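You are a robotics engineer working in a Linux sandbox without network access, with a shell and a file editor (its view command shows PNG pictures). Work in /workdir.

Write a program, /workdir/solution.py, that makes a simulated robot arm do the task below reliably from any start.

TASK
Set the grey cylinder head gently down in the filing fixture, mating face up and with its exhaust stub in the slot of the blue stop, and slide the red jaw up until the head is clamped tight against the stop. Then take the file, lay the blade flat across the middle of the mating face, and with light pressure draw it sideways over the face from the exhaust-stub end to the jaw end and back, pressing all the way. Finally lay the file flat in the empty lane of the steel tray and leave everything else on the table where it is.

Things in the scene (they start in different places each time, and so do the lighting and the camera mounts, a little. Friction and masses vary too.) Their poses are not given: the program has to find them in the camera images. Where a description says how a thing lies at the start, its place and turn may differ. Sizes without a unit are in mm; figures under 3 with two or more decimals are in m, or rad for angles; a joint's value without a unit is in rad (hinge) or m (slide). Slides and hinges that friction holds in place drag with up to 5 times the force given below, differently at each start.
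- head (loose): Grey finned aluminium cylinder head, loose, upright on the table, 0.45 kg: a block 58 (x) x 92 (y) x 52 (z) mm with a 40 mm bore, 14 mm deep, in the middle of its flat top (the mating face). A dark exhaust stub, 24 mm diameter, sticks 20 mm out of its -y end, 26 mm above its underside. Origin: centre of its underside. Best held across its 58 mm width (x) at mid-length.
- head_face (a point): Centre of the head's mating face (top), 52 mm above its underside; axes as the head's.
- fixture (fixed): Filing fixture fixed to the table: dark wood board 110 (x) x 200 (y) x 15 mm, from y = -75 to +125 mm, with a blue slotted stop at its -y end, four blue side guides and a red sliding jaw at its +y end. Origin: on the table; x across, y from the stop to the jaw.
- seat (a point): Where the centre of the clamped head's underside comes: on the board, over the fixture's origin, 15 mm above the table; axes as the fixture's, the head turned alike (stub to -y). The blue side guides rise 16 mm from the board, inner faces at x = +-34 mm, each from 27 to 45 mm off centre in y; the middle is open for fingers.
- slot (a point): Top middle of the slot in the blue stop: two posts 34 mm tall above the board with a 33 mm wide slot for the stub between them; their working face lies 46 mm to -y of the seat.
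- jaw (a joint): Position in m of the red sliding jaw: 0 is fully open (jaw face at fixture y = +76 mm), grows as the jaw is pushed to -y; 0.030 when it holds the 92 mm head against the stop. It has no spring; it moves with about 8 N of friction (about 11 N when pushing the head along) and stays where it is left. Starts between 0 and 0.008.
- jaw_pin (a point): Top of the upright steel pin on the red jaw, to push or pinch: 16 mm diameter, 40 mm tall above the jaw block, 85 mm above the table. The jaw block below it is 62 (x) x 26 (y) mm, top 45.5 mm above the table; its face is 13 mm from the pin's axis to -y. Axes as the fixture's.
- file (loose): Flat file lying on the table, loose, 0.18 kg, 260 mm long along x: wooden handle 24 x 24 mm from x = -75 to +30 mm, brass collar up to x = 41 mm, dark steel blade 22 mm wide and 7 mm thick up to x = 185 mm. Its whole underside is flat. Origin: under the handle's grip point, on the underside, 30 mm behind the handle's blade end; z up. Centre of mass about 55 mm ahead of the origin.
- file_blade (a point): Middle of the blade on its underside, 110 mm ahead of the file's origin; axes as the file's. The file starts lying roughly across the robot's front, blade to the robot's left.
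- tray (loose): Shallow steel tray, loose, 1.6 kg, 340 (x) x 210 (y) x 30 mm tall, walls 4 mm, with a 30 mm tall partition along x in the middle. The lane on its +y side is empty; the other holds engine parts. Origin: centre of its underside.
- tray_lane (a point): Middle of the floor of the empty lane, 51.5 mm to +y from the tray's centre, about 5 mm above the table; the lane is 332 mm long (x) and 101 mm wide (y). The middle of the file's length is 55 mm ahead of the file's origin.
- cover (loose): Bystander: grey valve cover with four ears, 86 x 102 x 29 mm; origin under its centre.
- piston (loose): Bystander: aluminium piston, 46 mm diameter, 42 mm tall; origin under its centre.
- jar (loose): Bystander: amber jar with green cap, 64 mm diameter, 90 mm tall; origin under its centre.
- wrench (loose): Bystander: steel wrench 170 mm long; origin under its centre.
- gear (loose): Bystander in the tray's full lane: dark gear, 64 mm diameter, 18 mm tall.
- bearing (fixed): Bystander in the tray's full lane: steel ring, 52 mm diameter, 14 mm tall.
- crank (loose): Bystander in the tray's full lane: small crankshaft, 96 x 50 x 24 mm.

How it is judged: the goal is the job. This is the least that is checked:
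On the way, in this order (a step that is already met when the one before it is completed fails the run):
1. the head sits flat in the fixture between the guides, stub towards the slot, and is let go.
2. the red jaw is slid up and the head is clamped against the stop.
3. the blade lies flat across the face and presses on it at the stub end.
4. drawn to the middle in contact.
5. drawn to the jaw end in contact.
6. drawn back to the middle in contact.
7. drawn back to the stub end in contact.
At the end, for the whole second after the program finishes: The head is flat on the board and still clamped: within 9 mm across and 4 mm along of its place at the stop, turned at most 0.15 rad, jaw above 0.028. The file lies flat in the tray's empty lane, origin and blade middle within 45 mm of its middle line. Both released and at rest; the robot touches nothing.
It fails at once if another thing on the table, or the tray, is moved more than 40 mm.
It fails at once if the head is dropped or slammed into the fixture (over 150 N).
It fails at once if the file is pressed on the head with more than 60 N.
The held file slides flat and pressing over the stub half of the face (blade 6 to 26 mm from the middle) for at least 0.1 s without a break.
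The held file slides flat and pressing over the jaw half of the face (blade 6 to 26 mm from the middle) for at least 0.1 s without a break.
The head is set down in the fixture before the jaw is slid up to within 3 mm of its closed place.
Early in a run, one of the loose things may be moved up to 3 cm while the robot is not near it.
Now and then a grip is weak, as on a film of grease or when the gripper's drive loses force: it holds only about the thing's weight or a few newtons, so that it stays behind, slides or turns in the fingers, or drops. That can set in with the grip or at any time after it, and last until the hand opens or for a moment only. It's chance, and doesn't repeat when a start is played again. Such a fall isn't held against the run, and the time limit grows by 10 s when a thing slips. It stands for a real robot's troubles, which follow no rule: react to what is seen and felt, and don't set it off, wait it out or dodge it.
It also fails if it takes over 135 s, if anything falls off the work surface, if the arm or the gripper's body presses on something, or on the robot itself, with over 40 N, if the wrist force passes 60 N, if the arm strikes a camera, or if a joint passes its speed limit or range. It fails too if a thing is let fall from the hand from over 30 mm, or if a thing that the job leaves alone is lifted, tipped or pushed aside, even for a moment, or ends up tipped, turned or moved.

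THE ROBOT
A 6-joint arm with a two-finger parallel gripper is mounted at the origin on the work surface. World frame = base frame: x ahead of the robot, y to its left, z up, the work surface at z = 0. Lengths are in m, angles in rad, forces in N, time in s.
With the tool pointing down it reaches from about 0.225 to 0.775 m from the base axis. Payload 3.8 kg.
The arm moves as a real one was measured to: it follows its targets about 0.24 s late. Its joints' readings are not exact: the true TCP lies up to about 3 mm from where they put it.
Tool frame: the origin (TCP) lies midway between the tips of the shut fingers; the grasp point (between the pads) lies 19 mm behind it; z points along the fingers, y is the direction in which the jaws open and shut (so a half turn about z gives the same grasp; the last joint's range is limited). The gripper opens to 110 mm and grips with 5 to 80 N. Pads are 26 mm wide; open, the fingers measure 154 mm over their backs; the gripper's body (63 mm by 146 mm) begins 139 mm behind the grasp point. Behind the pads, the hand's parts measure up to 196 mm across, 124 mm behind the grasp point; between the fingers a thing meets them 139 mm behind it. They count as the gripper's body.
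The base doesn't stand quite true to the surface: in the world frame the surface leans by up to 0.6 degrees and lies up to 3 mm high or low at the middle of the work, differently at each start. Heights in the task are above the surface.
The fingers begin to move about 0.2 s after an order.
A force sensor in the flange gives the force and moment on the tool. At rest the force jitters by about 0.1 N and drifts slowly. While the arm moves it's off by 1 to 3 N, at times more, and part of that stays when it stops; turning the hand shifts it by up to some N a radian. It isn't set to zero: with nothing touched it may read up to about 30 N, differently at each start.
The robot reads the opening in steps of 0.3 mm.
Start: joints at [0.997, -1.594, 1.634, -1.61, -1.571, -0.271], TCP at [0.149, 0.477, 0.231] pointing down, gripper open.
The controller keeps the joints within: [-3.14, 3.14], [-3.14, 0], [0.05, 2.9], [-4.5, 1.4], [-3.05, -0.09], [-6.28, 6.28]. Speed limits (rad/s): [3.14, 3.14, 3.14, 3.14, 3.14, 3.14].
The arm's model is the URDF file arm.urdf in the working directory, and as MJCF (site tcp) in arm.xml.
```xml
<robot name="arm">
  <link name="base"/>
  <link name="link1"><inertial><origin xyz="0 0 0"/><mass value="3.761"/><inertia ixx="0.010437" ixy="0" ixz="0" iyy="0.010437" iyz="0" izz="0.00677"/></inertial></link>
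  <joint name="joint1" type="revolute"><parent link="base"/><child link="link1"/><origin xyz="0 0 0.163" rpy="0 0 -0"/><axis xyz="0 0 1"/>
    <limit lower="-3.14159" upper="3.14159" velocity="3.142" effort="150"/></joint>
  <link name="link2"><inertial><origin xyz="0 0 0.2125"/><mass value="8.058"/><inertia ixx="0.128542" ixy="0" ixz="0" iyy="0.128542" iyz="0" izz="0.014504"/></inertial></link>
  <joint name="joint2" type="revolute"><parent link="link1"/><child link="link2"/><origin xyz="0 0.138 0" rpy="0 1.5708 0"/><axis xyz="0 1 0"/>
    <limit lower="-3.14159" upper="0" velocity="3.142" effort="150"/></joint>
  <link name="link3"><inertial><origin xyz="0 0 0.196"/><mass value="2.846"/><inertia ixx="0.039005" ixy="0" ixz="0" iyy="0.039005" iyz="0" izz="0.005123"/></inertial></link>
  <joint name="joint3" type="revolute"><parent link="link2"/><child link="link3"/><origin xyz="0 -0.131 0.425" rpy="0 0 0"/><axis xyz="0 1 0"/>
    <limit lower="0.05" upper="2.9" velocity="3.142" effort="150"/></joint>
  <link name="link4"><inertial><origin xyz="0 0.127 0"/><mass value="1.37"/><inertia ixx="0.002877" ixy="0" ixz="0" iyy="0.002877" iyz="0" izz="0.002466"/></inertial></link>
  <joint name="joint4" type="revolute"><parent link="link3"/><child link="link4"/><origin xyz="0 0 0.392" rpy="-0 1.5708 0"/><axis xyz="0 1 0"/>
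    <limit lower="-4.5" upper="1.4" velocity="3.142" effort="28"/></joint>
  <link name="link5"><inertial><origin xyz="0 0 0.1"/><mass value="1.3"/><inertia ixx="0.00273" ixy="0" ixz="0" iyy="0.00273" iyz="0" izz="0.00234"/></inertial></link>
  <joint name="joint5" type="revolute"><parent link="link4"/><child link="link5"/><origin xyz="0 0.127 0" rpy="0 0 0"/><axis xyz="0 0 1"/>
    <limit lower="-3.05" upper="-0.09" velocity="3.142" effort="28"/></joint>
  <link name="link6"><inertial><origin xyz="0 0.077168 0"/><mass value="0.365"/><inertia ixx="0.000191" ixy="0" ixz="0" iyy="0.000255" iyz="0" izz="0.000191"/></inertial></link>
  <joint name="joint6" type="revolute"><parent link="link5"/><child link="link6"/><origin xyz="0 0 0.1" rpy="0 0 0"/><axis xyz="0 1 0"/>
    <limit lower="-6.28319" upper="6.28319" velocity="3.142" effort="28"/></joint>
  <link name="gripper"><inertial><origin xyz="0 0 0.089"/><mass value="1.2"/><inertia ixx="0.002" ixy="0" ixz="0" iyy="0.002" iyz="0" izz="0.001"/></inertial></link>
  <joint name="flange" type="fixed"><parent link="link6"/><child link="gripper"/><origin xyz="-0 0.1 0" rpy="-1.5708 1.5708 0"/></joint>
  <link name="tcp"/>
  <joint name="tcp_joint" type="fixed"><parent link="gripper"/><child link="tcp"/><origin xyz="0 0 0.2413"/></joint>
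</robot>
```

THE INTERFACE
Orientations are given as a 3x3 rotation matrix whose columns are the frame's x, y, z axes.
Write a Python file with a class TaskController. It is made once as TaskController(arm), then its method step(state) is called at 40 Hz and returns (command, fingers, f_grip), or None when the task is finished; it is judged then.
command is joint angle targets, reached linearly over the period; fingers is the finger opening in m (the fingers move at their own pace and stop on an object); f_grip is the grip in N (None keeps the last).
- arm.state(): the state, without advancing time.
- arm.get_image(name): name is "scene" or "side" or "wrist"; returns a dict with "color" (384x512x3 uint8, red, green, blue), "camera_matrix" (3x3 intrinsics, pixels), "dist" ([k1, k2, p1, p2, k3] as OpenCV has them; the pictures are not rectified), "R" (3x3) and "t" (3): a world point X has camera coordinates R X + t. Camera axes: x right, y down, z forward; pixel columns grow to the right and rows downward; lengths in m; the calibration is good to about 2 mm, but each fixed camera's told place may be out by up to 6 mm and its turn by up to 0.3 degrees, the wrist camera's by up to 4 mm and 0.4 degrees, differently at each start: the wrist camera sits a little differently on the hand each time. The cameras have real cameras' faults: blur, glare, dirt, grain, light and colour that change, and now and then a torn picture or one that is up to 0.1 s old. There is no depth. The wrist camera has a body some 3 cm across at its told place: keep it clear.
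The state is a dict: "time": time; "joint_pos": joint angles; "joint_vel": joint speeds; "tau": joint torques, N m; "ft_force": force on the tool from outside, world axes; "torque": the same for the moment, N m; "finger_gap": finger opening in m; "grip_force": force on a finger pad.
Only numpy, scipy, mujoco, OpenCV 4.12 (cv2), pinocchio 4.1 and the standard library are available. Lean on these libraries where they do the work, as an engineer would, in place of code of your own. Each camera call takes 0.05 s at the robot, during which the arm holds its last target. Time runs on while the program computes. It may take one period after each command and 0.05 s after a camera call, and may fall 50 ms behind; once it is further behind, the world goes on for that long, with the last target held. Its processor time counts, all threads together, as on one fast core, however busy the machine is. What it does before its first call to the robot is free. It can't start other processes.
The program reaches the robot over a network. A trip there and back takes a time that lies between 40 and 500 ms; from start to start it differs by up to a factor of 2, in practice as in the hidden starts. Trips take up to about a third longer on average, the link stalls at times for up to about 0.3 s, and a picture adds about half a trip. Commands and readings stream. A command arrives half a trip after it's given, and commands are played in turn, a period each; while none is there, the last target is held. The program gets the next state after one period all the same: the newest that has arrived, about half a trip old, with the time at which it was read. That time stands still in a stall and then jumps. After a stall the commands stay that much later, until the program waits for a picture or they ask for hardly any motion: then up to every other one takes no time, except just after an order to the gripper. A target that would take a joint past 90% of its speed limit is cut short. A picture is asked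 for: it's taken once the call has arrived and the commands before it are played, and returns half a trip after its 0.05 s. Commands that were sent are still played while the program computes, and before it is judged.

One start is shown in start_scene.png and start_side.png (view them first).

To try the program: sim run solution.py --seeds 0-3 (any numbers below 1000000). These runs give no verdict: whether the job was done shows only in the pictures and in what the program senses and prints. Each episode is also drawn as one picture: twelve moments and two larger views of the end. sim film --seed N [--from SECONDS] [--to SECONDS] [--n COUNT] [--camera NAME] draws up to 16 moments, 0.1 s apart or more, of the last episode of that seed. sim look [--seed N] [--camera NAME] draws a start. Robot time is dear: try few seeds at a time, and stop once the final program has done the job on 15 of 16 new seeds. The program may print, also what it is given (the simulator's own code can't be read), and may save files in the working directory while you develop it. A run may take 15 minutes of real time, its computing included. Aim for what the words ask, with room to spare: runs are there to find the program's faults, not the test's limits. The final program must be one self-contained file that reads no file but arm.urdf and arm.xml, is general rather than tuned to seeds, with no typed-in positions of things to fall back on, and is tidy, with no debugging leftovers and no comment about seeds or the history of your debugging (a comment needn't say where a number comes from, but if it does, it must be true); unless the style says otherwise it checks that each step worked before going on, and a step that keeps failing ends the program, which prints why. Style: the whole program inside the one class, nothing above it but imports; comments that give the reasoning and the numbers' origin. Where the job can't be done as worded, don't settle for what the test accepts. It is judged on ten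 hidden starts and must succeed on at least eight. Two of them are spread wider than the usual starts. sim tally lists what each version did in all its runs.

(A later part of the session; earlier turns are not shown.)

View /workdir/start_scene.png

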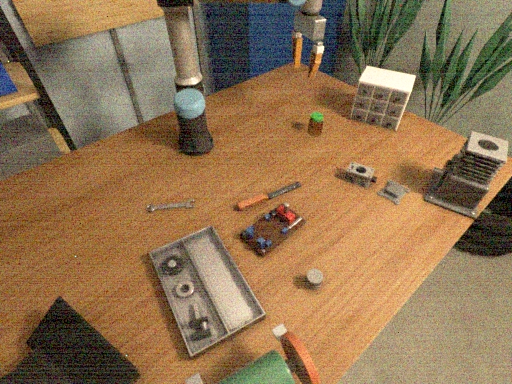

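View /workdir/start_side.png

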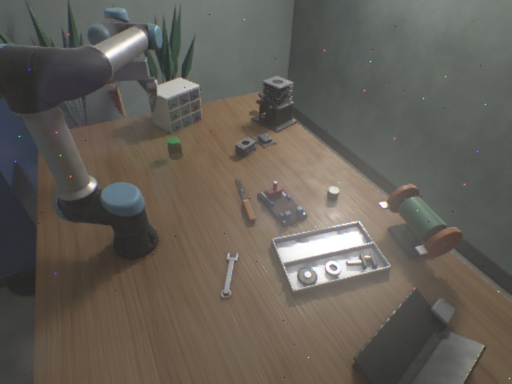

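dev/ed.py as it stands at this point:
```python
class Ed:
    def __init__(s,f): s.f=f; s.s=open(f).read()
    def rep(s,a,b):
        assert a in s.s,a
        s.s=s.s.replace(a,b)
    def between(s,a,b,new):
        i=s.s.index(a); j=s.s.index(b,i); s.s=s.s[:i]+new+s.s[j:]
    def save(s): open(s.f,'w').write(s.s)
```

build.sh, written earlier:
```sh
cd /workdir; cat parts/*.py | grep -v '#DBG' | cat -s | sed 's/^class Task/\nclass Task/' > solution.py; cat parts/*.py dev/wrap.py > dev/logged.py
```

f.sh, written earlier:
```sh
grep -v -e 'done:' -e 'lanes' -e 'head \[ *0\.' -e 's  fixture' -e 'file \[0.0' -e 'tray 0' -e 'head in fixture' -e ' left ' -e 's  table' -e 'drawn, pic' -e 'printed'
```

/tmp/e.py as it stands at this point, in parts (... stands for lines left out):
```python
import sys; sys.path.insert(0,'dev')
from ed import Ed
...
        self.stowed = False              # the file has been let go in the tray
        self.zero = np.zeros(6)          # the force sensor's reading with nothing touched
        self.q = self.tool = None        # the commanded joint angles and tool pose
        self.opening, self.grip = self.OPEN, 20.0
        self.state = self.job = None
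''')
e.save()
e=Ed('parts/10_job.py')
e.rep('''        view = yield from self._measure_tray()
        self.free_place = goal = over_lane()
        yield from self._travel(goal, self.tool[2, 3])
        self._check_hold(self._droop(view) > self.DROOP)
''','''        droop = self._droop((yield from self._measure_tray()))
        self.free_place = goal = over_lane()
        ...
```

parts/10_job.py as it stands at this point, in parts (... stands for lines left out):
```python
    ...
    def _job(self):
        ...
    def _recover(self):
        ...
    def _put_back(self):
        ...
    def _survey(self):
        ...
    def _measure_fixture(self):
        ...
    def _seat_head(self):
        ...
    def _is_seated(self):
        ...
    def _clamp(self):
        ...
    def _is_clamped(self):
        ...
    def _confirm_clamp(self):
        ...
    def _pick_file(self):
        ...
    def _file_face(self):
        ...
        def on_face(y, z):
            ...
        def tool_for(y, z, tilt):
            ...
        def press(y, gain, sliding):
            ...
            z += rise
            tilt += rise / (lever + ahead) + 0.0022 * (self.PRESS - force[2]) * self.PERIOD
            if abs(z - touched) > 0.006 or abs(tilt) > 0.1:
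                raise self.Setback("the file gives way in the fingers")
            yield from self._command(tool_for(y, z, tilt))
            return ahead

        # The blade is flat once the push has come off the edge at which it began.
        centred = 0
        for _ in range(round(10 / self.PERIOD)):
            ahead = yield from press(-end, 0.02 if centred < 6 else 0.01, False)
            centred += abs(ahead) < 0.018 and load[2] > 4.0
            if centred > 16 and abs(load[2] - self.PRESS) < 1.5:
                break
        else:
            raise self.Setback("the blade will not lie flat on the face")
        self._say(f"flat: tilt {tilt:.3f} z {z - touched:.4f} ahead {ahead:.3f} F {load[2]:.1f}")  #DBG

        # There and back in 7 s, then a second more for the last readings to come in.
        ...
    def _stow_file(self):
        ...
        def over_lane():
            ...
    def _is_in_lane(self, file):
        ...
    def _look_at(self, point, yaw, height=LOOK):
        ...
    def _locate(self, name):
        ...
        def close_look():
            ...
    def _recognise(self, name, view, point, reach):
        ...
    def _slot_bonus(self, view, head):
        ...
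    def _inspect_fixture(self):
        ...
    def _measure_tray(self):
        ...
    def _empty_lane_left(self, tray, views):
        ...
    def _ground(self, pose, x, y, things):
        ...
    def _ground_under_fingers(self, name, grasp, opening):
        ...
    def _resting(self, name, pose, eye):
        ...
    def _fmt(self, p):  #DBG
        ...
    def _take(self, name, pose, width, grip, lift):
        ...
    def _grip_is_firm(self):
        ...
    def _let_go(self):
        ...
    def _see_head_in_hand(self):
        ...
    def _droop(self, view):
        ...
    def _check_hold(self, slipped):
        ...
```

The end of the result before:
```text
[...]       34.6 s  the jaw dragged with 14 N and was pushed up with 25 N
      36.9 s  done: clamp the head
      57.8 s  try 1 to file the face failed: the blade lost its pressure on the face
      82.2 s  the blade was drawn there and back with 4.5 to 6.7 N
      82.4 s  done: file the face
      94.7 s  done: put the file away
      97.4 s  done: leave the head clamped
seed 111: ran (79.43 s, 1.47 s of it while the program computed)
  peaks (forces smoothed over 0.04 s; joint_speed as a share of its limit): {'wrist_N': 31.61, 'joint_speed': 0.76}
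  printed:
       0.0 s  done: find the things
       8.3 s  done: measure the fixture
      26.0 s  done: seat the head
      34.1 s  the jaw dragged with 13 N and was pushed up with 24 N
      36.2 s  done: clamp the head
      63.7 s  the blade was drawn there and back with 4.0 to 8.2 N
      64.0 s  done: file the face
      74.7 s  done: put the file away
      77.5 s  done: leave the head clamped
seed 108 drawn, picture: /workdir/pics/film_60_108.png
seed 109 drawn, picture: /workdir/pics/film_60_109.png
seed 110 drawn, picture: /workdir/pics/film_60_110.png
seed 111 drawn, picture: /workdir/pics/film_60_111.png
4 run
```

```bash
cd /workdir && sim film --seed 108 --from 52 --to 64 --n 12 --camera wrist; sim film --seed 110 --from 50 --to 62 --n 12 --camera wrist
```

```text
picture: /workdir/pics/part_3_108.png
picture: /workdir/pics/part_4_110.png
```

View /workdir/pics/part_3_108.png

View /workdir/pics/part_4_110.png

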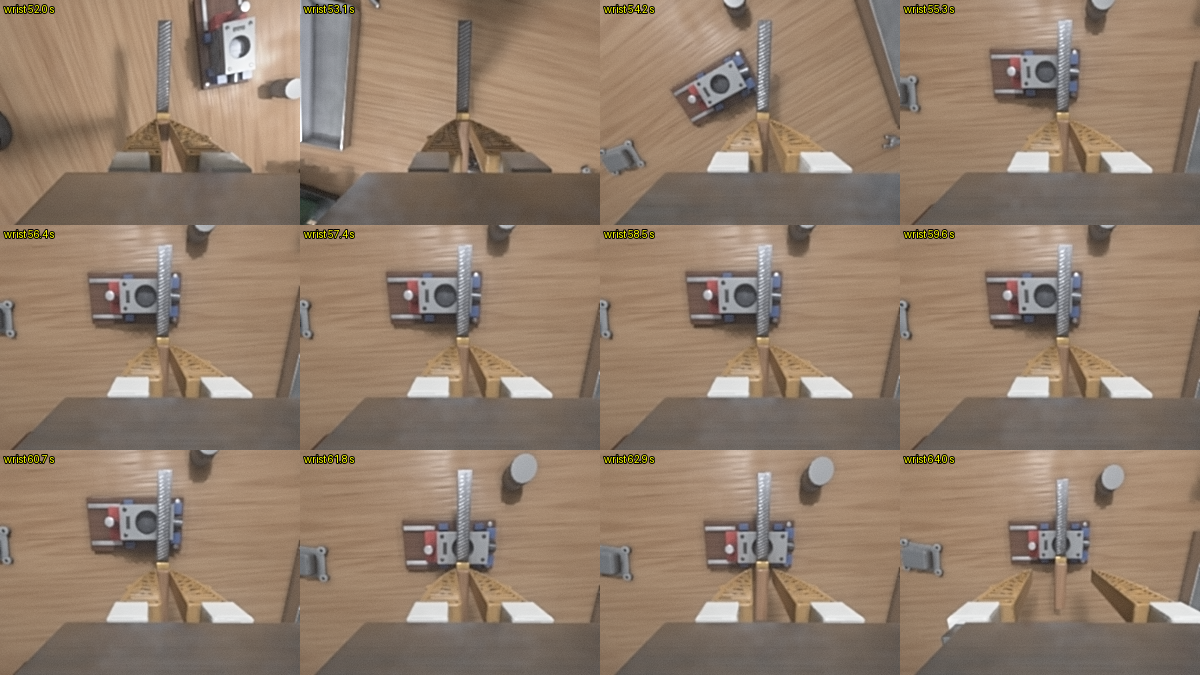

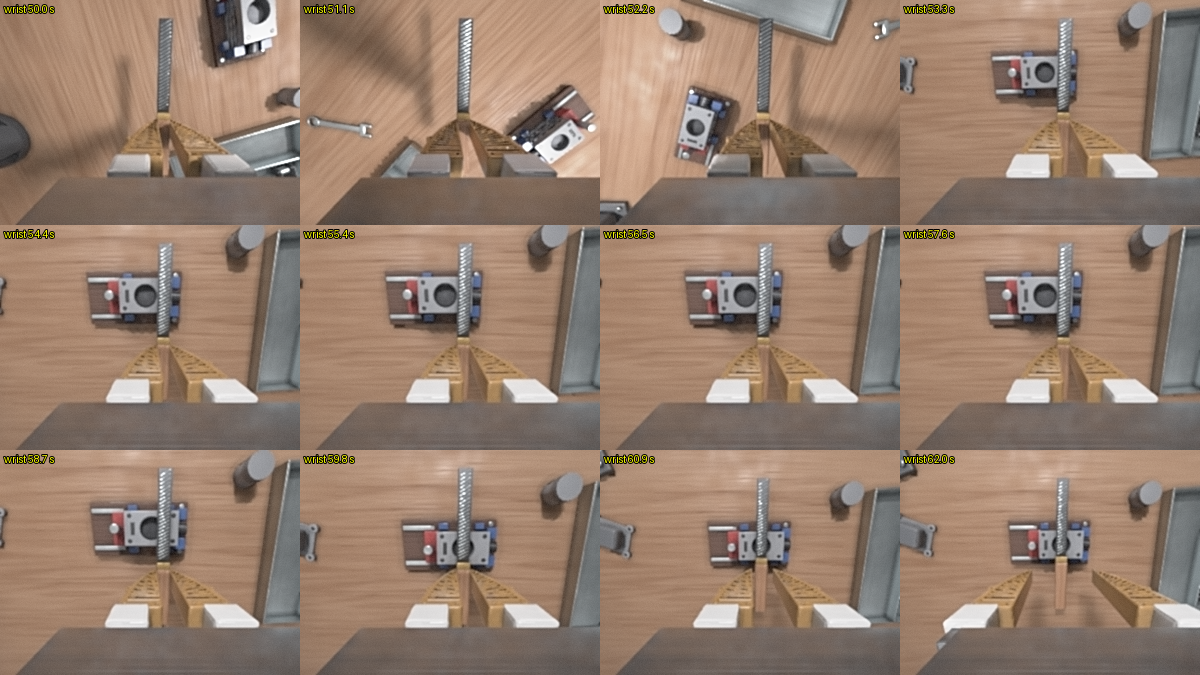

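```bash
cd /workdir && sim run dev/logged.py --seeds 110 > out.txt 2>&1; sh dev/f.sh < out.txt; cat dev/lv.py dev/lg.py; ls -t data | head -30
```

```text
seed 110: ran (84.44 s, 1.3 s of it while the program computed)
  peaks (forces smoothed over 0.04 s; joint_speed as a share of its limit): {'wrist_N': 32.52, 'joint_speed': 0.77}
    id bd166
       8.1 s  file [432.5, -44.9, 0.1, 0.2, -0.1, 73.3] [0.78]
      10.7 s  head [625.1, 341.2, 6.3, -0.1, -0.0, 140.4] [0.9, 0.8]
      15.6 s  in hand [-0.5, 0.2, -1.3, -0.4, 0.0, 0.0] 0.84
      19.7 s  in hand [-0.8, -0.5, -1.0, -0.6, -0.0, 0.0] 0.93
      34.4 s  the jaw dragged with 14 N and was pushed up with 25 N
      39.1 s  file [435.3, -50.4, 2.5, 0.0, 0.0, 74.2] [0.84, 0.84]
      47.8 s  droop 0.00 0.51
      53.7 s  droop 0.00 0.58
      56.5 s  touch 0.0020
      59.5 s  flat: tilt 0.005 z -0.0005 ahead 0.029 F 4.6
      67.5 s  the blade was drawn there and back with 4.6 to 8.0 N
      67.5 s  tilt 0.006 z -0.0007
      68.5 s  droop 0.00 0.57
      71.5 s  tray [620.0, -250.0, 0.0, 0.0, 0.0, 0.0] [611.1, -249.2, 0.7, -0.1, -0.0, 2.7] 0.52
      71.5 s  droop 0.00 0.62
      77.5 s  touch 0.0006
      79.7 s  file [555.1, -199.7, 6.1, 0.0, -0.0, 2.2] [0.71, 0.21, 0.76]
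      79.7 s  ends [[-0.129, 0.053, 0.005], [0.131, 0.051, 0.005]]
1 run
import sys,numpy as np
from ld import load
np.set_printoptions(precision=0,suppress=True,linewidth=220)
for n in sys.argv[1:]:
    ims,L,ms=load(n)
    for k,(t,m) in enumerate(ms):
        if not m.startswith('touch') or 'flat' not in ms[k+1][1]: continue
        t1=ms[k+1][0]; i=np.searchsorted(L[:,0],t); 
        j=i-45; z=L[j-20:j,7:13].mean(0); yaw=L[i,15]+np.pi; u=np.array([np.cos(yaw),np.sin(yaw),0]); v=np.array([-u[1],u[0],0])
        print(n,m,ms[k+1][1])
        R=[]
        for a in np.arange(t,t1+(7.5 if ms[k+1][1].startswith('flat') else 0),.7):
            w=L[(L[:,0]>=a)&(L[:,0]<a+.7)]; d=w[:,7:13].mean(0)-z
            R.append([(a-t1)*10,d[2]*10,d[:3]@u*10,-d[3:]@v/d[2]*1e3,-(d[3:]@v+.341*d[:3]@u)/d[2]*1e3,(w[:,3].mean()-L[i,3])*1e4])
        for name,r in zip(['t*10','Fz*10','Fu*10','M/F','full','dz*10'],np.array(R).T): print('  %6s'%name,' '.join('%4.0f'%x for x in r))
import sys,pickle,numpy as np
np.set_printoptions(precision=2,suppress=True,linewidth=220,threshold=100000)
from ld import load; ims,L,msgs=load(sys.argv[1])
a,b,k=float(sys.argv[2]),float(sys.argv[3]),int(sys.argv[4])
M=L[(L[:,0]>=a)&(L[:,0]<=b)]; z=M[:4,7:13].mean(0)
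print('t | cmd-start | meas-start | F | M*10 | gap grip ; start',M[0,1:4]*1e3)
for r in M[::k]: print(f'{r[0]:6.2f}',(r[1:4]-M[0,1:4])*1e3,(r[4:7]-M[0,1:4])*1e3,(r[7:10]-z[:3]).round(1),(r[10:13]-z[3:])*10,f'{r[13]*1e3:.1f} {r[14]:.1f}')
run_bd166.pkl
run_5b6c3.pkl
c.txt
b.txt
run_1d1de.pkl
a.txt
run_6bc67.pkl
run_418d4.pkl
run_75571.pkl
out2.txt
run_43928.pkl
run_8476e.pkl
run_5468a.pkl
run_e40ba.pkl
out1.txt
run_7350a.pkl
run_32f5e.pkl
run_17ab6.pkl
run_fbf91.pkl
run_9fec7.pkl
run_c9370.pkl
run_ca8a8.pkl
run_ee619.pkl
run_0db6b.pkl
run_5faa3.pkl
old1.pkl
fx_30063.pkl
fx_7fd6c.pkl
fx_430d7.pkl
fx_910c9.pkl
```

```bash
cd /workdir && python dev/lv.py bd166 5b6c3 1d1de 6bc67 43928 8476e 5468a e40ba; python dev/lg.py bd166 54.3 61 4
```

```text
bd166 touch 0.0020 flat: tilt 0.005 z -0.0005 ahead 0.029 F 4.6
    t*10  -30  -23  -16   -9   -2    5   12   19   26   33   40   47   54   61   68
   Fz*10   49   15   25   40   49   57   69   77   73   68   60   55   54   49   53
   Fu*10   -9    3   -6  -10  -13   -6   -3    0    1   -1    0   -1   -1   -1   -1
     M/F   18  192   53   41   34   78   79   71   77   82  100   96   98  111  105
    full   84  128  137  130  122  116   92   70   70   85   99  100  102  119  109
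   dz*10    1    1   -1   -4   -6   -8   -9   -8   -6   -5   -4   -5   -5   -6   -7
5b6c3 touch 0.0003 flat: tilt 0.014 z -0.0005 ahead -0.021 F 4.5
    t*10  -34  -27  -20  -13   -6    1    8   15   22   29   36   43   50   57   64   71
   Fz*10   28   14   18   33   44   47   45   47   48   49   51   53   53   52   53   56
   Fu*10   -4    3   -5  -10  -11  -12   -1   -0    1    0    1    0   -1    1    1   -1
     M/F   19  194   84    5   -1    1   78   82   87   89   88   86   87   93   92   90
    full   66  126  177  112   83   85   87   83   82   88   81   85   91   87   88   97
   dz*10    2    4    0   -4   -5   -4   -4   -3   -3   -2   -2   -2   -2   -2   -3   -3
1d1de touch 0.0003 flat: tilt 0.004 z -0.0002 ahead -0.007 F 5.6
    t*10  -24  -17  -10   -3    4   11   18   25   32   39   46   53   60   67   74
   Fz*10   46   21   39   62   62   56   57   58   60   63   60   60   55   53   60
   Fu*10   -4   -1   -9  -14   -8   -0    0   -1   -0   -1   -1   -1   -2    0   -3
     M/F   33  141   33    8   45   84   89   96   97   94   94   93  102  106   86
    full   62  158  115   86   91   86   89  103   99   99  100  101  112  106  106
   dz*10    2    3   -1   -2   -2   -1   -1   -1   -1   -1   -1   -1   -1   -2    1
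6bc67 touch -0.0007 flat: tilt 0.044 z 0.0008 ahead -0.012 F 4.6
    t*10  -54  -47  -40  -33  -26  -19  -12   -5    2    9   16   23   30   37   44   51   58   65   72
   Fz*10   22   14   19   18   20   27   44   43   36   35   44   55   62   65   64   66   65   64   64
   Fu*10   -2    3   -4   -3   -4   -5   -8   -8   -6    2    5    1    4    5    3    4    4    6    3
     M/F   29  157   39   82   94   64   12   21   77  161  130  103   92   89   87   83   86   88   89
    full   62   90  118  142  156  124   74   88  135  141   92   99   73   64   70   64   63   55   70
   dz*10    2    6   10   11    9    5    6    7    7    5    3    0   -1   -1   -2   -2   -2   -2   -2
43928 touch -0.0005 flat: tilt 0.026 z -0.0006 ahead 0.008 F 4.5
    t*10  -41  -34  -27  -20  -13   -6    1    8   15   22   29   36   43   50   57   64   71
   Fz*10   34   23   26   35   40   46   50   49   50   51   48   51   56   57   58   62   63
   Fu*10   -5    4   -1   -7   -9  -10  -11    2    2    1    0    2    1    4    0    2    4
     M/F   11  146   74    6    4    4    6   77   79   80   89   85   77   81   83   81   80
    full   63   85   84   73   85   76   78   64   66   75   86   72   69   60   81   69   60
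   dz*10   -0   -1   -3   -4   -5   -6   -7   -7   -7   -7   -7   -8   -8   -8   -8   -8   -8
8476e touch 0.0020 flat: tilt 0.003 z -0.0034 ahead -0.007 F 6.6
    t*10  -63  -56  -49  -42  -35  -28  -21  -14   -7    0    7   14   21   28   35   42   49   56   63   70
   Fz*10   33   25   40   49   50   50   53   55   64   82   64   52   51   60   67   65   68   69   68   65
   Fu*10   -5    3   -8  -11  -11  -14  -14  -13  -16  -19   -0    2   -0    0   -0    2    0    1    1    2
     M/F   66  163   50   38   42   38   36   33   12   -9   82  105  111   99   91   98   84   81   84   87
    full  117  129  120  113  118  130  125  113   96   72   82   92  111   98   92   89   83   76   78   78
   dz*10   -2   -6  -10  -14  -18  -22  -26  -30  -33  -33  -31  -32  -33  -34  -34  -35  -35  -34  -33  -33
5468a touch 0.0016 flat: tilt 0.027 z 0.0005 ahead 0.025 F 4.5
    t*10  -25  -18  -11   -4    3   10   17   24   31   38   45   52   59   66   73
   Fz*10   35   24   33   47   52   50   51   51   51   53   51   53   55   53   56
   Fu*10   -3    7   -2   -9   -6    2    3    1    2    0    1    2    3    4    2
     M/F   43  160   67   47   75  132  134  129  129  125  131  127  124  125  121
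    full   74   61   85  114  112  119  115  124  114  122  127  116  105  101  108
   dz*10    2    4    5    5    3    1   -0   -2   -4   -7   -9  -11  -13  -15  -15
e40ba touch 0.0015 flat: tilt 0.017 z -0.0006 ahead 0.029 F 4.5
    t*10  -26  -19  -12   -5    2    9   16   23   30   37   44   51   58   65   72
   Fz*10   31   23   32   45   52   51   52   54   58   57   57   56   51   51   56
   Fu*10   -7    4   -5  -12  -13   -2   -1   -2   -1   -2    0   -1   -1   -2   -3
     M/F   42  161   59   31   38  117  117  113  107  110  117  113  118  114  103
    full  116  106  112  123  125  128  123  126  111  120  115  121  128  126  124
   dz*10   -1   -3   -4   -6   -8  -10  -12  -13  -15  -16  -17  -19  -21  -22  -23
t | cmd-start | meas-start | F | M*10 | gap grip ; start [557.76  81.    80.68]
 54.40 [0. 0. 0.] [-0.15  0.02  0.44] [0.4 0.1 0.1] [-0.05  0.   -0.03] 21.4 79.7
 54.49 [ 0.    0.   -5.71] [-0.15  0.01  0.44] [-0.1 -0.1 -0.1] [-0.02 -0.02 -0.01] 21.4 79.7
 54.59 [ 0.    0.   -7.39] [-0.15  0.02  0.43] [ 0.1  0.  -0.1] [ 0.06 -0.02 -0.08] 21.4 79.7
 54.69 [ 0.    0.   -7.39] [-0.16  0.01  0.42] [ 0.   0.2 -0.1] [ 0.03 -0.04  0.01] 21.4 79.7
 54.78 [ 0.    0.   -7.39] [-0.16  0.02  0.42] [-0.1  0.2  0. ] [ 0.06  0.11 -0.01] 21.4 79.7
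 54.91 [ 0.    0.   -7.39] [-0.07  0.01 -0.56] [-0.2 -0.3  0. ] [ 0.14 -0.14  0.07] 21.4 79.7
 54.98 [ 0.    0.   -7.39] [-0.09  0.01 -2.52] [-0.5 -0.2 -0. ] [ 0.11 -0.11  0.14] 21.4 79.7
 55.08 [ 0.    0.   -7.39] [-0.18  0.01 -4.83] [-0.1 -0.3  0.1] [0.2  0.07 0.13] 21.4 79.7
 55.20 [ 0.    0.   -7.39] [-0.18  0.01 -6.51] [ 0.  -0.1  0.2] [0.2  0.07 0.14] 21.4 79.7
 55.25 [ 0.    0.   -7.39] [-0.18  0.01 -6.86] [-0.3 -0.3  0. ] [0.13 0.1  0.01] 21.4 79.7
 55.33 [ 0.    0.   -7.49] [-0.17  0.02 -7.22] [-0.2 -0.5  0.1] [0.19 0.07 0.12] 21.4 79.7
 55.49 [ 0.    0.   -7.89] [-0.16  0.02 -7.47] [-0.  -0.1  0.4] [ 0.19  0.09 -0.06] 21.4 79.7
 55.58 [ 0.    0.   -8.29] [-0.17  0.01 -7.53] [-0.1 -0.1  0.2] [0.16 0.12 0.03] 21.4 79.7
 55.70 [ 0.    0.   -8.69] [-0.16  0.01 -7.55] [-0.1 -0.2  0.4] [0.11 0.04 0.03] 21.4 79.7
 55.81 [ 0.    0.   -9.09] [-0.16  0.02 -7.57] [ 0.2 -0.4  0.4] [0.12 0.03 0.01] 21.4 79.7
 55.90 [ 0.    0.   -9.49] [-0.15  0.01 -7.64] [-0.  -0.1  0.5] [ 0.13  0.13 -0.05] 21.4 79.7
 56.00 [ 0.    0.   -9.86] [-0.16  0.02 -7.86] [-0.2  0.1  0.3] [0.14 0.09 0.06] 21.4 79.7
 56.08 [  0.     0.   -10.09] [-0.15  0.01 -8.09] [-0.4  0.   0.2] [ 0.14 -0.01  0.04] 21.4 79.7
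 56.19 [  0.     0.   -10.39] [-0.16  0.01 -8.39] [-0.1  0.3 -0.3] [0.1  0.07 0.09] 21.4 79.7
 56.30 [  0.     0.   -10.74] [-0.15  0.01 -8.74] [-0.3  0.2  0.2] [ 0.12 -0.02 -0.01] 21.4 79.7
 56.40 [  0.     0.   -11.07] [-0.12  0.01 -9.07] [-0.4  0.   1.1] [ 0.22 -0.23 -0.01] 21.4 79.7
 56.48 [  0.     0.   -11.33] [-0.06  0.01 -9.33] [-0.7  0.2  1.4] [ 0.23 -0.4   0.04] 21.4 79.7
 56.59 [ 0.   -0.   -9.36] [ 0.04  0.01 -9.59] [-1.   0.2  3. ] [0.29 0.2  0.17] 21.4 79.7
 56.67 [ 0.  -0.  -9.3] [ 0.1  -0.   -9.77] [-1.3 -0.3  4.3] [0.44 0.41 0.07] 21.4 79.7
 56.80 [ 0.01 -0.   -9.27] [  0.21   0.   -10.02] [-2.   0.1  5.9] [0.53 0.5  0.17] 21.4 79.7
 56.88 [ 0.01 -0.   -9.25] [  0.29  -0.02 -10.21] [-2.1 -0.7  6.7] [-0.06  0.69  0.06] 21.4 79.7
 56.99 [ 0.01 -0.   -9.24] [  0.37  -0.06 -10.46] [-2.1 -0.7  7.4] [-0.41  0.23  0.07] 21.4 79.8
 57.10 [ 0.01 -0.   -9.23] [  0.34  -0.06 -10.1 ] [-0.3 -0.7  4.9] [-0.53 -3.83 -0.1 ] 21.4 79.8
 57.20 [ 0.01 -0.   -9.24] [ 0.27 -0.05 -9.71] [ 0.  -0.4  2.4] [-0.29 -3.97 -0.01] 21.4 79.8
 57.30 [ 0.01 -0.   -9.25] [ 0.15 -0.04 -9.5 ] [-0.1 -0.7  1.8] [-0.27 -2.87 -0.06] 21.4 79.8
 57.38 [ 0.01 -0.   -9.28] [ 0.08 -0.01 -9.4 ] [-0.2 -0.6  1.2] [-0.14 -2.68 -0.08] 21.4 79.8
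 57.47 [ 0.01 -0.   -9.31] [ 0.07 -0.02 -9.34] [ 0.3 -0.5  1.2] [-0.18 -2.85 -0.11] 21.4 79.8
 57.57 [ 0.01 -0.   -9.34] [ 0.08 -0.03 -9.28] [-0.1 -0.1  1.2] [-0.08 -2.72 -0.16] 21.4 79.8
 57.68 [ 0.01 -0.   -9.36] [ 0.07 -0.01 -9.25] [ 0.2 -0.3  1.3] [-0.03 -2.82 -0.12] 21.4 79.8
 57.79 [ 0.01 -0.   -9.39] [ 0.06 -0.01 -9.23] [-0.  -0.4  1.2] [-0.21 -2.66 -0.03] 21.4 79.8
 57.91 [ 0.01 -0.   -9.42] [ 0.07 -0.01 -9.23] [-0.2 -0.4  1.8] [-0.11 -2.27 -0.04] 21.4 79.8
 58.00 [ 0.01 -0.   -9.45] [ 0.06 -0.02 -9.24] [-0.4 -0.3  1.6] [-0.16 -1.89 -0.07] 21.4 79.8
 58.10 [ 0.02 -0.   -9.48] [ 0.03 -0.01 -9.27] [-0.9 -0.3  2.1] [-0.17 -0.78 -0.06] 21.4 79.8
 58.21 [ 0.02 -0.   -9.51] [ 0.05 -0.01 -9.29] [-0.9 -0.2  2.2] [-0.03 -1.06  0.01] 21.4 79.8
 58.31 [ 0.02 -0.   -9.54] [ 0.08 -0.01 -9.27] [-1.  -0.5  2.5] [ 0.02 -1.15  0.08] 21.4 79.8
 58.36 [ 0.02 -0.   -9.57] [ 0.09 -0.01 -9.28] [-0.9 -0.3  2.6] [ 0.16 -1.21  0.09] 21.4 79.8
 58.45 [ 0.02 -0.   -9.6 ] [ 0.11 -0.   -9.28] [-1.  -0.1  2.8] [ 0.22 -1.31 -0.04] 21.4 79.8
 58.58 [ 0.02 -0.   -9.63] [ 0.13 -0.   -9.3 ] [-1.2 -0.3  3.2] [ 0.12 -1.02  0.05] 21.4 79.8
 58.67 [ 0.02 -0.   -9.65] [ 0.15 -0.   -9.3 ] [-1.2 -0.2  3.5] [ 0.18 -1.51 -0.07] 21.4 79.8
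 58.78 [ 0.02 -0.   -9.68] [ 0.16 -0.   -9.32] [-1.1 -0.3  3.6] [ 0.31 -1.57  0.13] 21.4 79.8
 58.91 [ 0.02 -0.   -9.71] [ 0.2  -0.01 -9.32] [-1.5 -0.2  3.9] [ 0.28 -1.48  0.12] 21.4 79.8
 59.01 [ 0.02 -0.   -9.74] [ 0.22 -0.   -9.32] [-1.4 -0.3  3.9] [ 0.25 -1.63  0.07] 21.4 79.8
 59.09 [ 0.02 -0.   -9.77] [ 0.22 -0.01 -9.32] [-1.8 -0.4  4. ] [ 0.2  -1.6   0.09] 21.4 79.8
 59.17 [ 0.02 -0.   -9.8 ] [ 0.24 -0.01 -9.34] [-1.4 -0.1  4.6] [ 0.29 -1.84  0.16] 21.4 79.8
 59.27 [ 0.02 -0.   -9.83] [ 0.26 -0.01 -9.35] [-1.6 -0.5  4.7] [ 0.28 -1.84  0.09] 21.4 79.8
 59.37 [ 0.02 -0.   -9.86] [ 0.26 -0.02 -9.37] [-1.3 -0.6  4.5] [ 0.04 -1.69  0.01] 21.4 79.8
 59.50 [ 0.02 -0.   -9.89] [ 0.26 -0.02 -9.4 ] [-1.4 -0.4  4.9] [ 0.11 -1.76 -0.01] 21.4 79.8
 59.58 [ 0.02  0.07 -9.92] [ 0.27 -0.03 -9.41] [-1.2 -0.5  4.9] [-0.4  -1.79 -0.19] 21.4 79.8
 59.69 [ 0.03  0.39 -9.96] [ 0.28 -0.04 -9.44] [-1.6 -0.2  4.7] [-0.21 -1.75 -0.11] 21.4 79.8
 59.80 [ 0.04  0.97 -9.99] [ 0.29 -0.05 -9.46] [-1.1 -0.7  4.7] [-0.56 -2.01 -0.31] 21.4 79.8
 59.90 [  0.05   1.8  -10.03] [ 0.29 -0.05 -9.48] [-1.6 -0.7  5.4] [-0.44 -1.32 -0.27] 21.4 79.8
 59.98 [  0.07   2.86 -10.06] [ 0.3  -0.05 -9.5 ] [-1.6 -0.4  5.1] [-0.51 -1.5  -0.17] 21.4 79.8
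 60.10 [  0.09   4.17 -10.09] [ 0.32 -0.03 -9.5 ] [-1.5 -0.5  5.7] [-1.2  -1.5  -0.35] 21.4 79.8
 60.17 [  0.11   5.69 -10.12] [ 0.34  0.   -9.52] [-1.5 -1.2  5.8] [-2.24 -2.13 -0.69] 21.4 79.8
 60.27 [  0.14   7.43 -10.15] [ 0.4   0.17 -9.52] [-1.2 -1.6  5.3] [-3.43 -3.66 -0.95] 21.4 79.8
 60.38 [  0.17   9.37 -10.19] [ 0.48  0.67 -9.52] [-0.7 -1.7  5.6] [-4.12 -5.25 -1.11] 21.4 79.8
 60.46 [  0.21  11.49 -10.22] [ 0.51  1.18 -9.53] [-0.7 -2.2  5.7] [-4.2  -5.46 -1.17] 21.4 79.8
 60.56 [  0.24  13.77 -10.25] [ 0.55  2.06 -9.54] [-0.9 -1.5  5.9] [-4.41 -5.54 -1.26] 21.4 79.8
 60.67 [  0.28  16.21 -10.29] [ 0.59  3.29 -9.56] [-0.7 -1.7  5.9] [-4.59 -5.5  -1.25] 21.4 79.8
 60.70 [  0.32  18.76 -10.32] [ 0.59  3.74 -9.57] [-0.8 -1.7  5.8] [-4.57 -5.49 -1.31] 21.4 79.8
 60.80 [  0.36  21.43 -10.35] [ 0.64  5.18 -9.58] [-0.  -1.8  6.1] [-4.58 -5.36 -1.33] 21.4 79.8
 60.98 [  0.41  24.18 -10.36] [ 0.73  8.39 -9.6 ] [-0.5 -1.9  6.4] [-4.5  -5.34 -1.23] 21.4 79.8
```

```bash
cd /workdir && cat > /tmp/e.py <<'EOF'
import sys; sys.path.insert(0,'dev')
from ed import Ed
e=Ed('parts/10_job.py')
e.rep('''        # The blade is flat once the push has come off the edge at which it began.
        centred = 0
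        for _ in range(round(10 / self.PERIOD)):
            ahead = yield from press(-end, 0.02 if centred < 6 else 0.01, False)
            centred += abs(ahead) < 0.018 and load[2] > 4.0
''','''        # The blade is flat once the push has come off the edge at which it began. For the first 1.3 s
        # (the longest trip, the arm's lag and a stall) the readings still show the touch's overshoot.
        centred = 0
        for t in np.arange(0, 12, self.PERIOD):
            ahead = yield from press(-end, 0.02 if centred < 6 else 0.01, False)
            centred += t > 1.3 and abs(ahead) < 0.018 and load[2] > 4.0
''')
e.save()
EOF
python /tmp/e.py && sh dev/build.sh && sim run dev/logged.py --seeds 108,110 > out.txt 2>&1; sh dev/f.sh < out.txt | grep -e seed -e ' id ' -e touch -e flat -e drawn -e fail -e tilt; python dev/lv.py $(grep ' id ' out.txt | awk '{print $2}')
```

```text
seed 108: ran (100.96 s, 1.7 s of it while the program computed)
    id e4149
      49.3 s  try 1 to file the face failed: the file has slipped in the fingers
      70.3 s  touch 0.0007
      74.1 s  flat: tilt 0.016 z -0.0006 ahead -0.005 F 4.5
      82.1 s  the blade was drawn there and back with 4.5 to 6.0 N
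      82.1 s  tilt 0.032 z -0.0003
      93.5 s  touch -0.0024
seed 110: ran (88.24 s, 1.24 s of it while the program computed)
    id bd166
      59.1 s  touch 0.0018
      63.4 s  flat: tilt 0.024 z -0.0000 ahead -0.012 F 4.8
      71.4 s  the blade was drawn there and back with 3.6 to 6.3 N
      71.4 s  tilt 0.033 z -0.0004
      81.5 s  touch 0.0006
e4149 touch 0.0007 flat: tilt 0.016 z -0.0006 ahead -0.005 F 4.5
    t*10  -38  -30  -23  -16   -9   -2    5   12   19   26   33   40   47   54   61   68   75
   Fz*10   28   14   19   34   42   47   49   48   54   54   58   60   59   58   56   54   54
   Fu*10   -3    1   -5   -8  -10  -11   -5   -1    0    1    0    0   -2    0   -2    1    1
     M/F   25  150   64   12    7    6   35   81   78   83   81   88   77   79   81   87   88
    full   56  135  145   98   86   82   72   86   76   77   79   85   90   79   92   80   81
   dz*10    2    2   -2   -5   -6   -6   -6   -5   -5   -4   -4   -4   -4   -3   -3   -3    4
bd166 touch 0.0018 flat: tilt 0.024 z -0.0000 ahead -0.012 F 4.8
    t*10  -42  -35  -28  -21  -14   -7   -0    7   14   21   28   35   42   49   56   63   70
   Fz*10   27   16   17   24   41   48   44   37   45   56   60   61   59   59   54   47   53
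   Fu*10   -4    2   -6   -7   -9  -11  -10   -2   -1   -1   -0    1    2    0    0    1    3
     M/F   13  164   86   56    5   -3   18  116  101   83   82   82   89   84   93  109   94
    full   58  125  196  150   80   75   97  139  106   90   82   76   75   82   91  102   73
   dz*10    2    5    3   -1   -3   -1   -0   -1   -3   -4   -3   -3   -3   -2   -2   -3   -4
```

```bash
cd /workdir && md5sum solution.py && sim run solution.py --seeds 200-203 > f1.txt 2>&1; grep -v -e 'done: [fms]' -e 'done: cl' -e printed f1.txt
```

```text
f15350b47fafaba4adeaccfde6ef76e3  solution.py
seed 200: ran (80.27 s, 1.34 s of it while the program computed)
  peaks (forces smoothed over 0.04 s; joint_speed as a share of its limit): {'wrist_N': 26.72, 'joint_speed': 0.77}
      34.0 s  the jaw dragged with 10 N and was pushed up with 22 N
      64.0 s  the blade was drawn there and back with 5.4 to 6.5 N
      76.0 s  done: put the file away
      78.2 s  done: leave the head clamped
seed 201: ran (80.58 s, 1.36 s of it while the program computed)
  peaks (forces smoothed over 0.04 s; joint_speed as a share of its limit): {'wrist_N': 30.7, 'joint_speed': 0.76}
      34.1 s  the jaw dragged with 13 N and was pushed up with 25 N
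      63.3 s  the blade was drawn there and back with 3.9 to 8.1 N
      75.7 s  done: put the file away
      78.5 s  done: leave the head clamped
seed 202: ran (78.36 s, 1.29 s of it while the program computed)
  peaks (forces smoothed over 0.04 s; joint_speed as a share of its limit): {'wrist_N': 27.75, 'joint_speed': 0.76}
      33.0 s  the jaw dragged with 11 N and was pushed up with 22 N
      63.1 s  the blade was drawn there and back with 4.7 to 8.3 N
      73.9 s  done: put the file away
      76.5 s  done: leave the head clamped
seed 203: ran (89.22 s, 1.34 s of it while the program computed)
  peaks (forces smoothed over 0.04 s; joint_speed as a share of its limit): {'wrist_N': 34.86, 'joint_speed': 0.77}
      36.5 s  the jaw dragged with 14 N and was pushed up with 25 N
      71.2 s  the blade was drawn there and back with 4.3 to 7.8 N
      83.7 s  done: put the file away
      87.0 s  done: leave the head clamped
seed 200 drawn, picture: /workdir/pics/film_67_200.png
seed 201 drawn, picture: /workdir/pics/film_67_201.png
seed 202 drawn, picture: /workdir/pics/film_67_202.png
seed 203 drawn, picture: /workdir/pics/film_67_203.png
4 run
```

```bash
cd /workdir && sim run solution.py --seeds 204-209 > f2.txt 2>&1; grep -v -e 'done: [fms]' -e 'done: cl' -e printed f2.txt
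```

```text
seed 204: ran (83.1 s, 1.92 s of it while the program computed)
  peaks (forces smoothed over 0.04 s; joint_speed as a share of its limit): {'wrist_N': 31.63, 'joint_speed': 0.77}
      36.1 s  the jaw dragged with 14 N and was pushed up with 25 N
      65.7 s  the blade was drawn there and back with 4.4 to 7.6 N
      78.3 s  done: put the file away
      80.8 s  done: leave the head clamped
seed 205: ran (83.76 s, 1.31 s of it while the program computed)
  peaks (forces smoothed over 0.04 s; joint_speed as a share of its limit): {'wrist_N': 31.31, 'joint_speed': 0.77}
      35.9 s  the jaw dragged with 14 N and was pushed up with 25 N
      67.3 s  the blade was drawn there and back with 5.2 to 7.9 N
      79.3 s  done: put the file away
      81.7 s  done: leave the head clamped
seed 206: ran (90.72 s, 1.88 s of it while the program computed)
  peaks (forces smoothed over 0.04 s; joint_speed as a share of its limit): {'wrist_N': 32.59, 'joint_speed': 0.74}
      38.2 s  the jaw dragged with 13 N and was pushed up with 25 N
      71.7 s  the blade was drawn there and back with 5.1 to 7.9 N
      85.2 s  done: put the file away
      88.3 s  done: leave the head clamped
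seed 207: ran (77.93 s, 1.67 s of it while the program computed)
  peaks (forces smoothed over 0.04 s; joint_speed as a share of its limit): {'wrist_N': 31.17, 'joint_speed': 0.77}
      32.5 s  the jaw dragged with 13 N and was pushed up with 24 N
      62.2 s  the blade was drawn there and back with 4.8 to 6.9 N
      73.7 s  done: put the file away
      76.0 s  done: leave the head clamped
seed 208: ran (80.09 s, 1.93 s of it while the program computed)
  peaks (forces smoothed over 0.04 s; joint_speed as a share of its limit): {'wrist_N': 28.96, 'joint_speed': 0.76}
      34.1 s  the jaw dragged with 13 N and was pushed up with 24 N
      64.0 s  the blade was drawn there and back with 4.8 to 7.2 N
      75.8 s  done: put the file away
      78.1 s  done: leave the head clamped
seed 209: ran (85.76 s, 1.2 s of it while the program computed)
  peaks (forces smoothed over 0.04 s; joint_speed as a share of its limit): {'wrist_N': 29.85, 'joint_speed': 0.78}
      34.6 s  the jaw dragged with 13 N and was pushed up with 24 N
      68.9 s  the blade was drawn there and back with 4.5 to 7.4 N
      80.8 s  done: put the file away
      83.7 s  done: leave the head clamped
seed 204 drawn, picture: /workdir/pics/film_73_204.png
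seed 205 drawn, picture: /workdir/pics/film_73_205.png
seed 206 drawn, picture: /workdir/pics/film_73_206.png
seed 207 drawn, picture: /workdir/pics/film_73_207.png
seed 208 drawn, picture: /workdir/pics/film_73_208.png
seed 209 drawn, picture: /workdir/pics/film_73_209.png
6 run
```

```bash
cd /workdir && sim run solution.py --seeds 210-215 > f3.txt 2>&1; grep -v -e 'done: [fms]' -e 'done: cl' -e printed f3.txt; sim tally | tail -4
```

```text
seed 210: ran (104.98 s, 1.43 s of it while the program computed)
  peaks (forces smoothed over 0.04 s; joint_speed as a share of its limit): {'wrist_N': 30.1, 'joint_speed': 0.77}
      16.1 s  the fingers closed on the head to 57 mm with 17 N
      41.2 s  the jaw dragged with 13 N and was pushed up with 24 N
      57.5 s  try 1 to file the face failed: the file slipped out of the fingers
      86.4 s  the blade was drawn there and back with 4.0 to 6.5 N
      99.3 s  done: put the file away
     102.6 s  done: leave the head clamped
seed 211: ran (86.62 s, 1.12 s of it while the program computed)
  peaks (forces smoothed over 0.04 s; joint_speed as a share of its limit): {'wrist_N': 31.55, 'joint_speed': 0.77}
      35.5 s  the jaw dragged with 13 N and was pushed up with 25 N
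      46.5 s  the fingers closed on the file to 23 mm with 7 N
      69.3 s  the blade was drawn there and back with 4.9 to 6.5 N
      82.0 s  done: put the file away
      84.5 s  done: leave the head clamped
seed 212: ran (86.27 s, 1.3 s of it while the program computed)
  peaks (forces smoothed over 0.04 s; joint_speed as a share of its limit): {'wrist_N': 29.68, 'joint_speed': 0.76}
      21.0 s  the head has crept 5 mm and 0.01 rad in the fingers
      36.9 s  the jaw dragged with 13 N and was pushed up with 24 N
      69.6 s  the blade was drawn there and back with 3.2 to 6.8 N
      81.6 s  done: put the file away
      84.1 s  done: leave the head clamped
seed 213: ran (91.97 s, 1.19 s of it while the program computed)
  peaks (forces smoothed over 0.04 s; joint_speed as a share of its limit): {'wrist_N': 29.33, 'joint_speed': 0.77}
      37.4 s  the jaw dragged with 13 N and was pushed up with 25 N
      73.6 s  the blade was drawn there and back with 5.0 to 7.9 N
      86.9 s  done: put the file away
      89.7 s  done: leave the head clamped
seed 214: ran (90.06 s, 1.53 s of it while the program computed)
  peaks (forces smoothed over 0.04 s; joint_speed as a share of its limit): {'wrist_N': 32.29, 'joint_speed': 0.76}
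      37.8 s  the jaw dragged with 14 N and was pushed up with 25 N
      69.9 s  the blade was drawn there and back with 4.2 to 6.8 N
      84.5 s  done: put the file away
      87.7 s  done: leave the head clamped
seed 215: ran (83.22 s, 1.5 s of it while the program computed)
  peaks (forces smoothed over 0.04 s; joint_speed as a share of its limit): {'wrist_N': 30.39, 'joint_speed': 0.75}
      35.7 s  the jaw dragged with 13 N and was pushed up with 24 N
      66.4 s  the blade was drawn there and back with 5.0 to 7.3 N
      78.5 s  done: put the file away
      81.1 s  done: leave the head clamped
seed 210 drawn, picture: /workdir/pics/film_79_210.png
seed 211 drawn, picture: /workdir/pics/film_79_211.png
seed 212 drawn, picture: /workdir/pics/film_79_212.png
seed 213 drawn, picture: /workdir/pics/film_79_213.png
seed 214 drawn, picture: /workdir/pics/film_79_214.png
seed 215 drawn, picture: /workdir/pics/film_79_215.png
6 run
version 19, solution.py: 12 runs, on seeds 100-111; peak wrist force 37 N, highest fall 0 mm, largest shift of a thing to be left alone 0 mm
version 20, dev/logged.py: 1 runs, on seeds 110; peak wrist force 32 N, highest fall 0 mm, largest shift of a thing to be left alone 0 mm
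version 21, dev/logged.py: 2 runs, on seeds 108,110; peak wrist force 34 N, highest fall 0 mm, largest shift of a thing to be left alone 0 mm
version 22, solution.py as it stands: 16 runs, on seeds 200-215; peak wrist force 35 N, highest fall 1 mm, largest shift of a thing to be left alone 0 mm
```

```bash
cd /workdir && python - <<'EOF'
import cv2,glob,numpy as np
T=[]
for s in range(200,216):
    im=cv2.imread(sorted(glob.glob(f'pics/film_*_{s}.png'))[-1])
    a=im[675+60:675+330,200:450]; b=im[675+130:675+400,600+200:600+560]
    t=np.hstack([a,b]).copy(); cv2.putText(t,str(s),(5,22),0,.8,(0,255,255),2); T.append(t)
for k in (0,1):
    cv2.imwrite(f'pics/ends{k}.png',np.vstack([np.hstack(T[8*k+2*r:8*k+2*r+2]) for r in range(4)]))
EOF
md5sum solution.py; grep -n -i 'seed\|DBG\|open(' solution.py; awk 'length>120' solution.py | wc -l
```

View /workdir/pics/ends0.png

View /workdir/pics/ends1.png

```text
f15350b47fafaba4adeaccfde6ef76e3  solution.py
0
```

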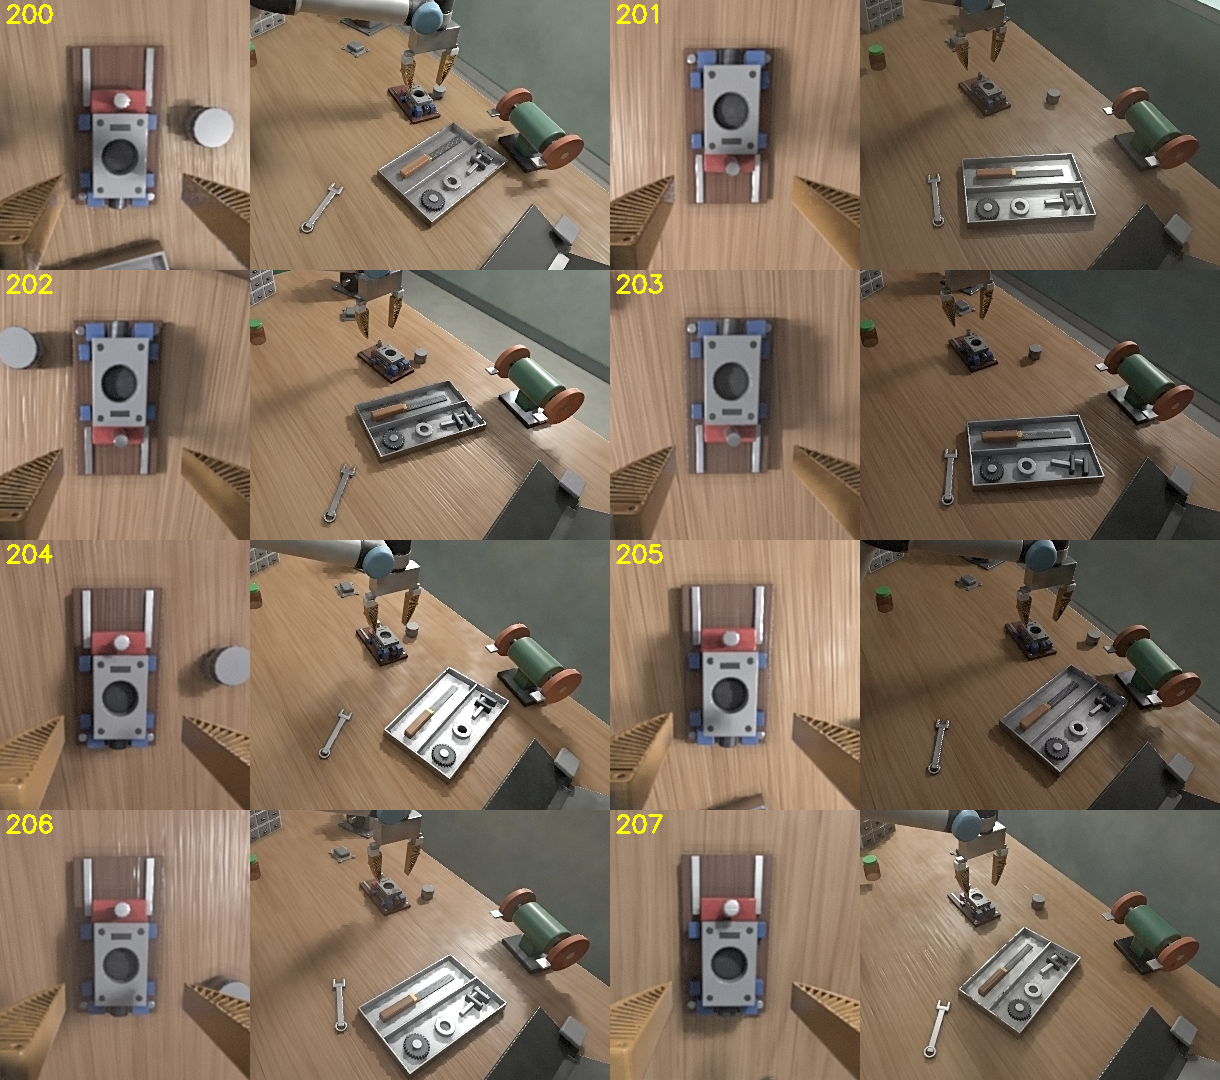

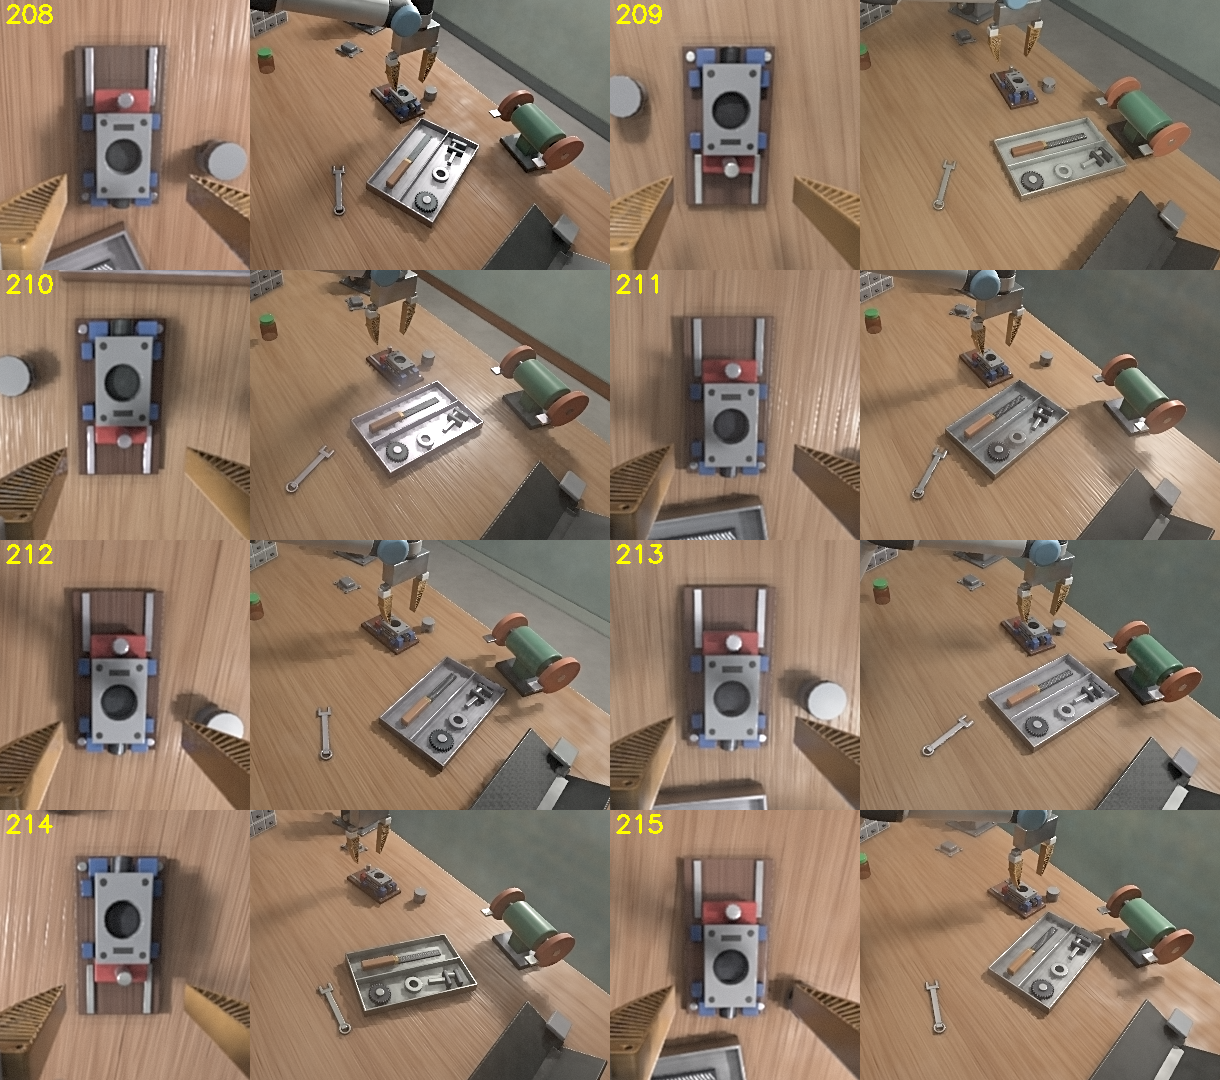

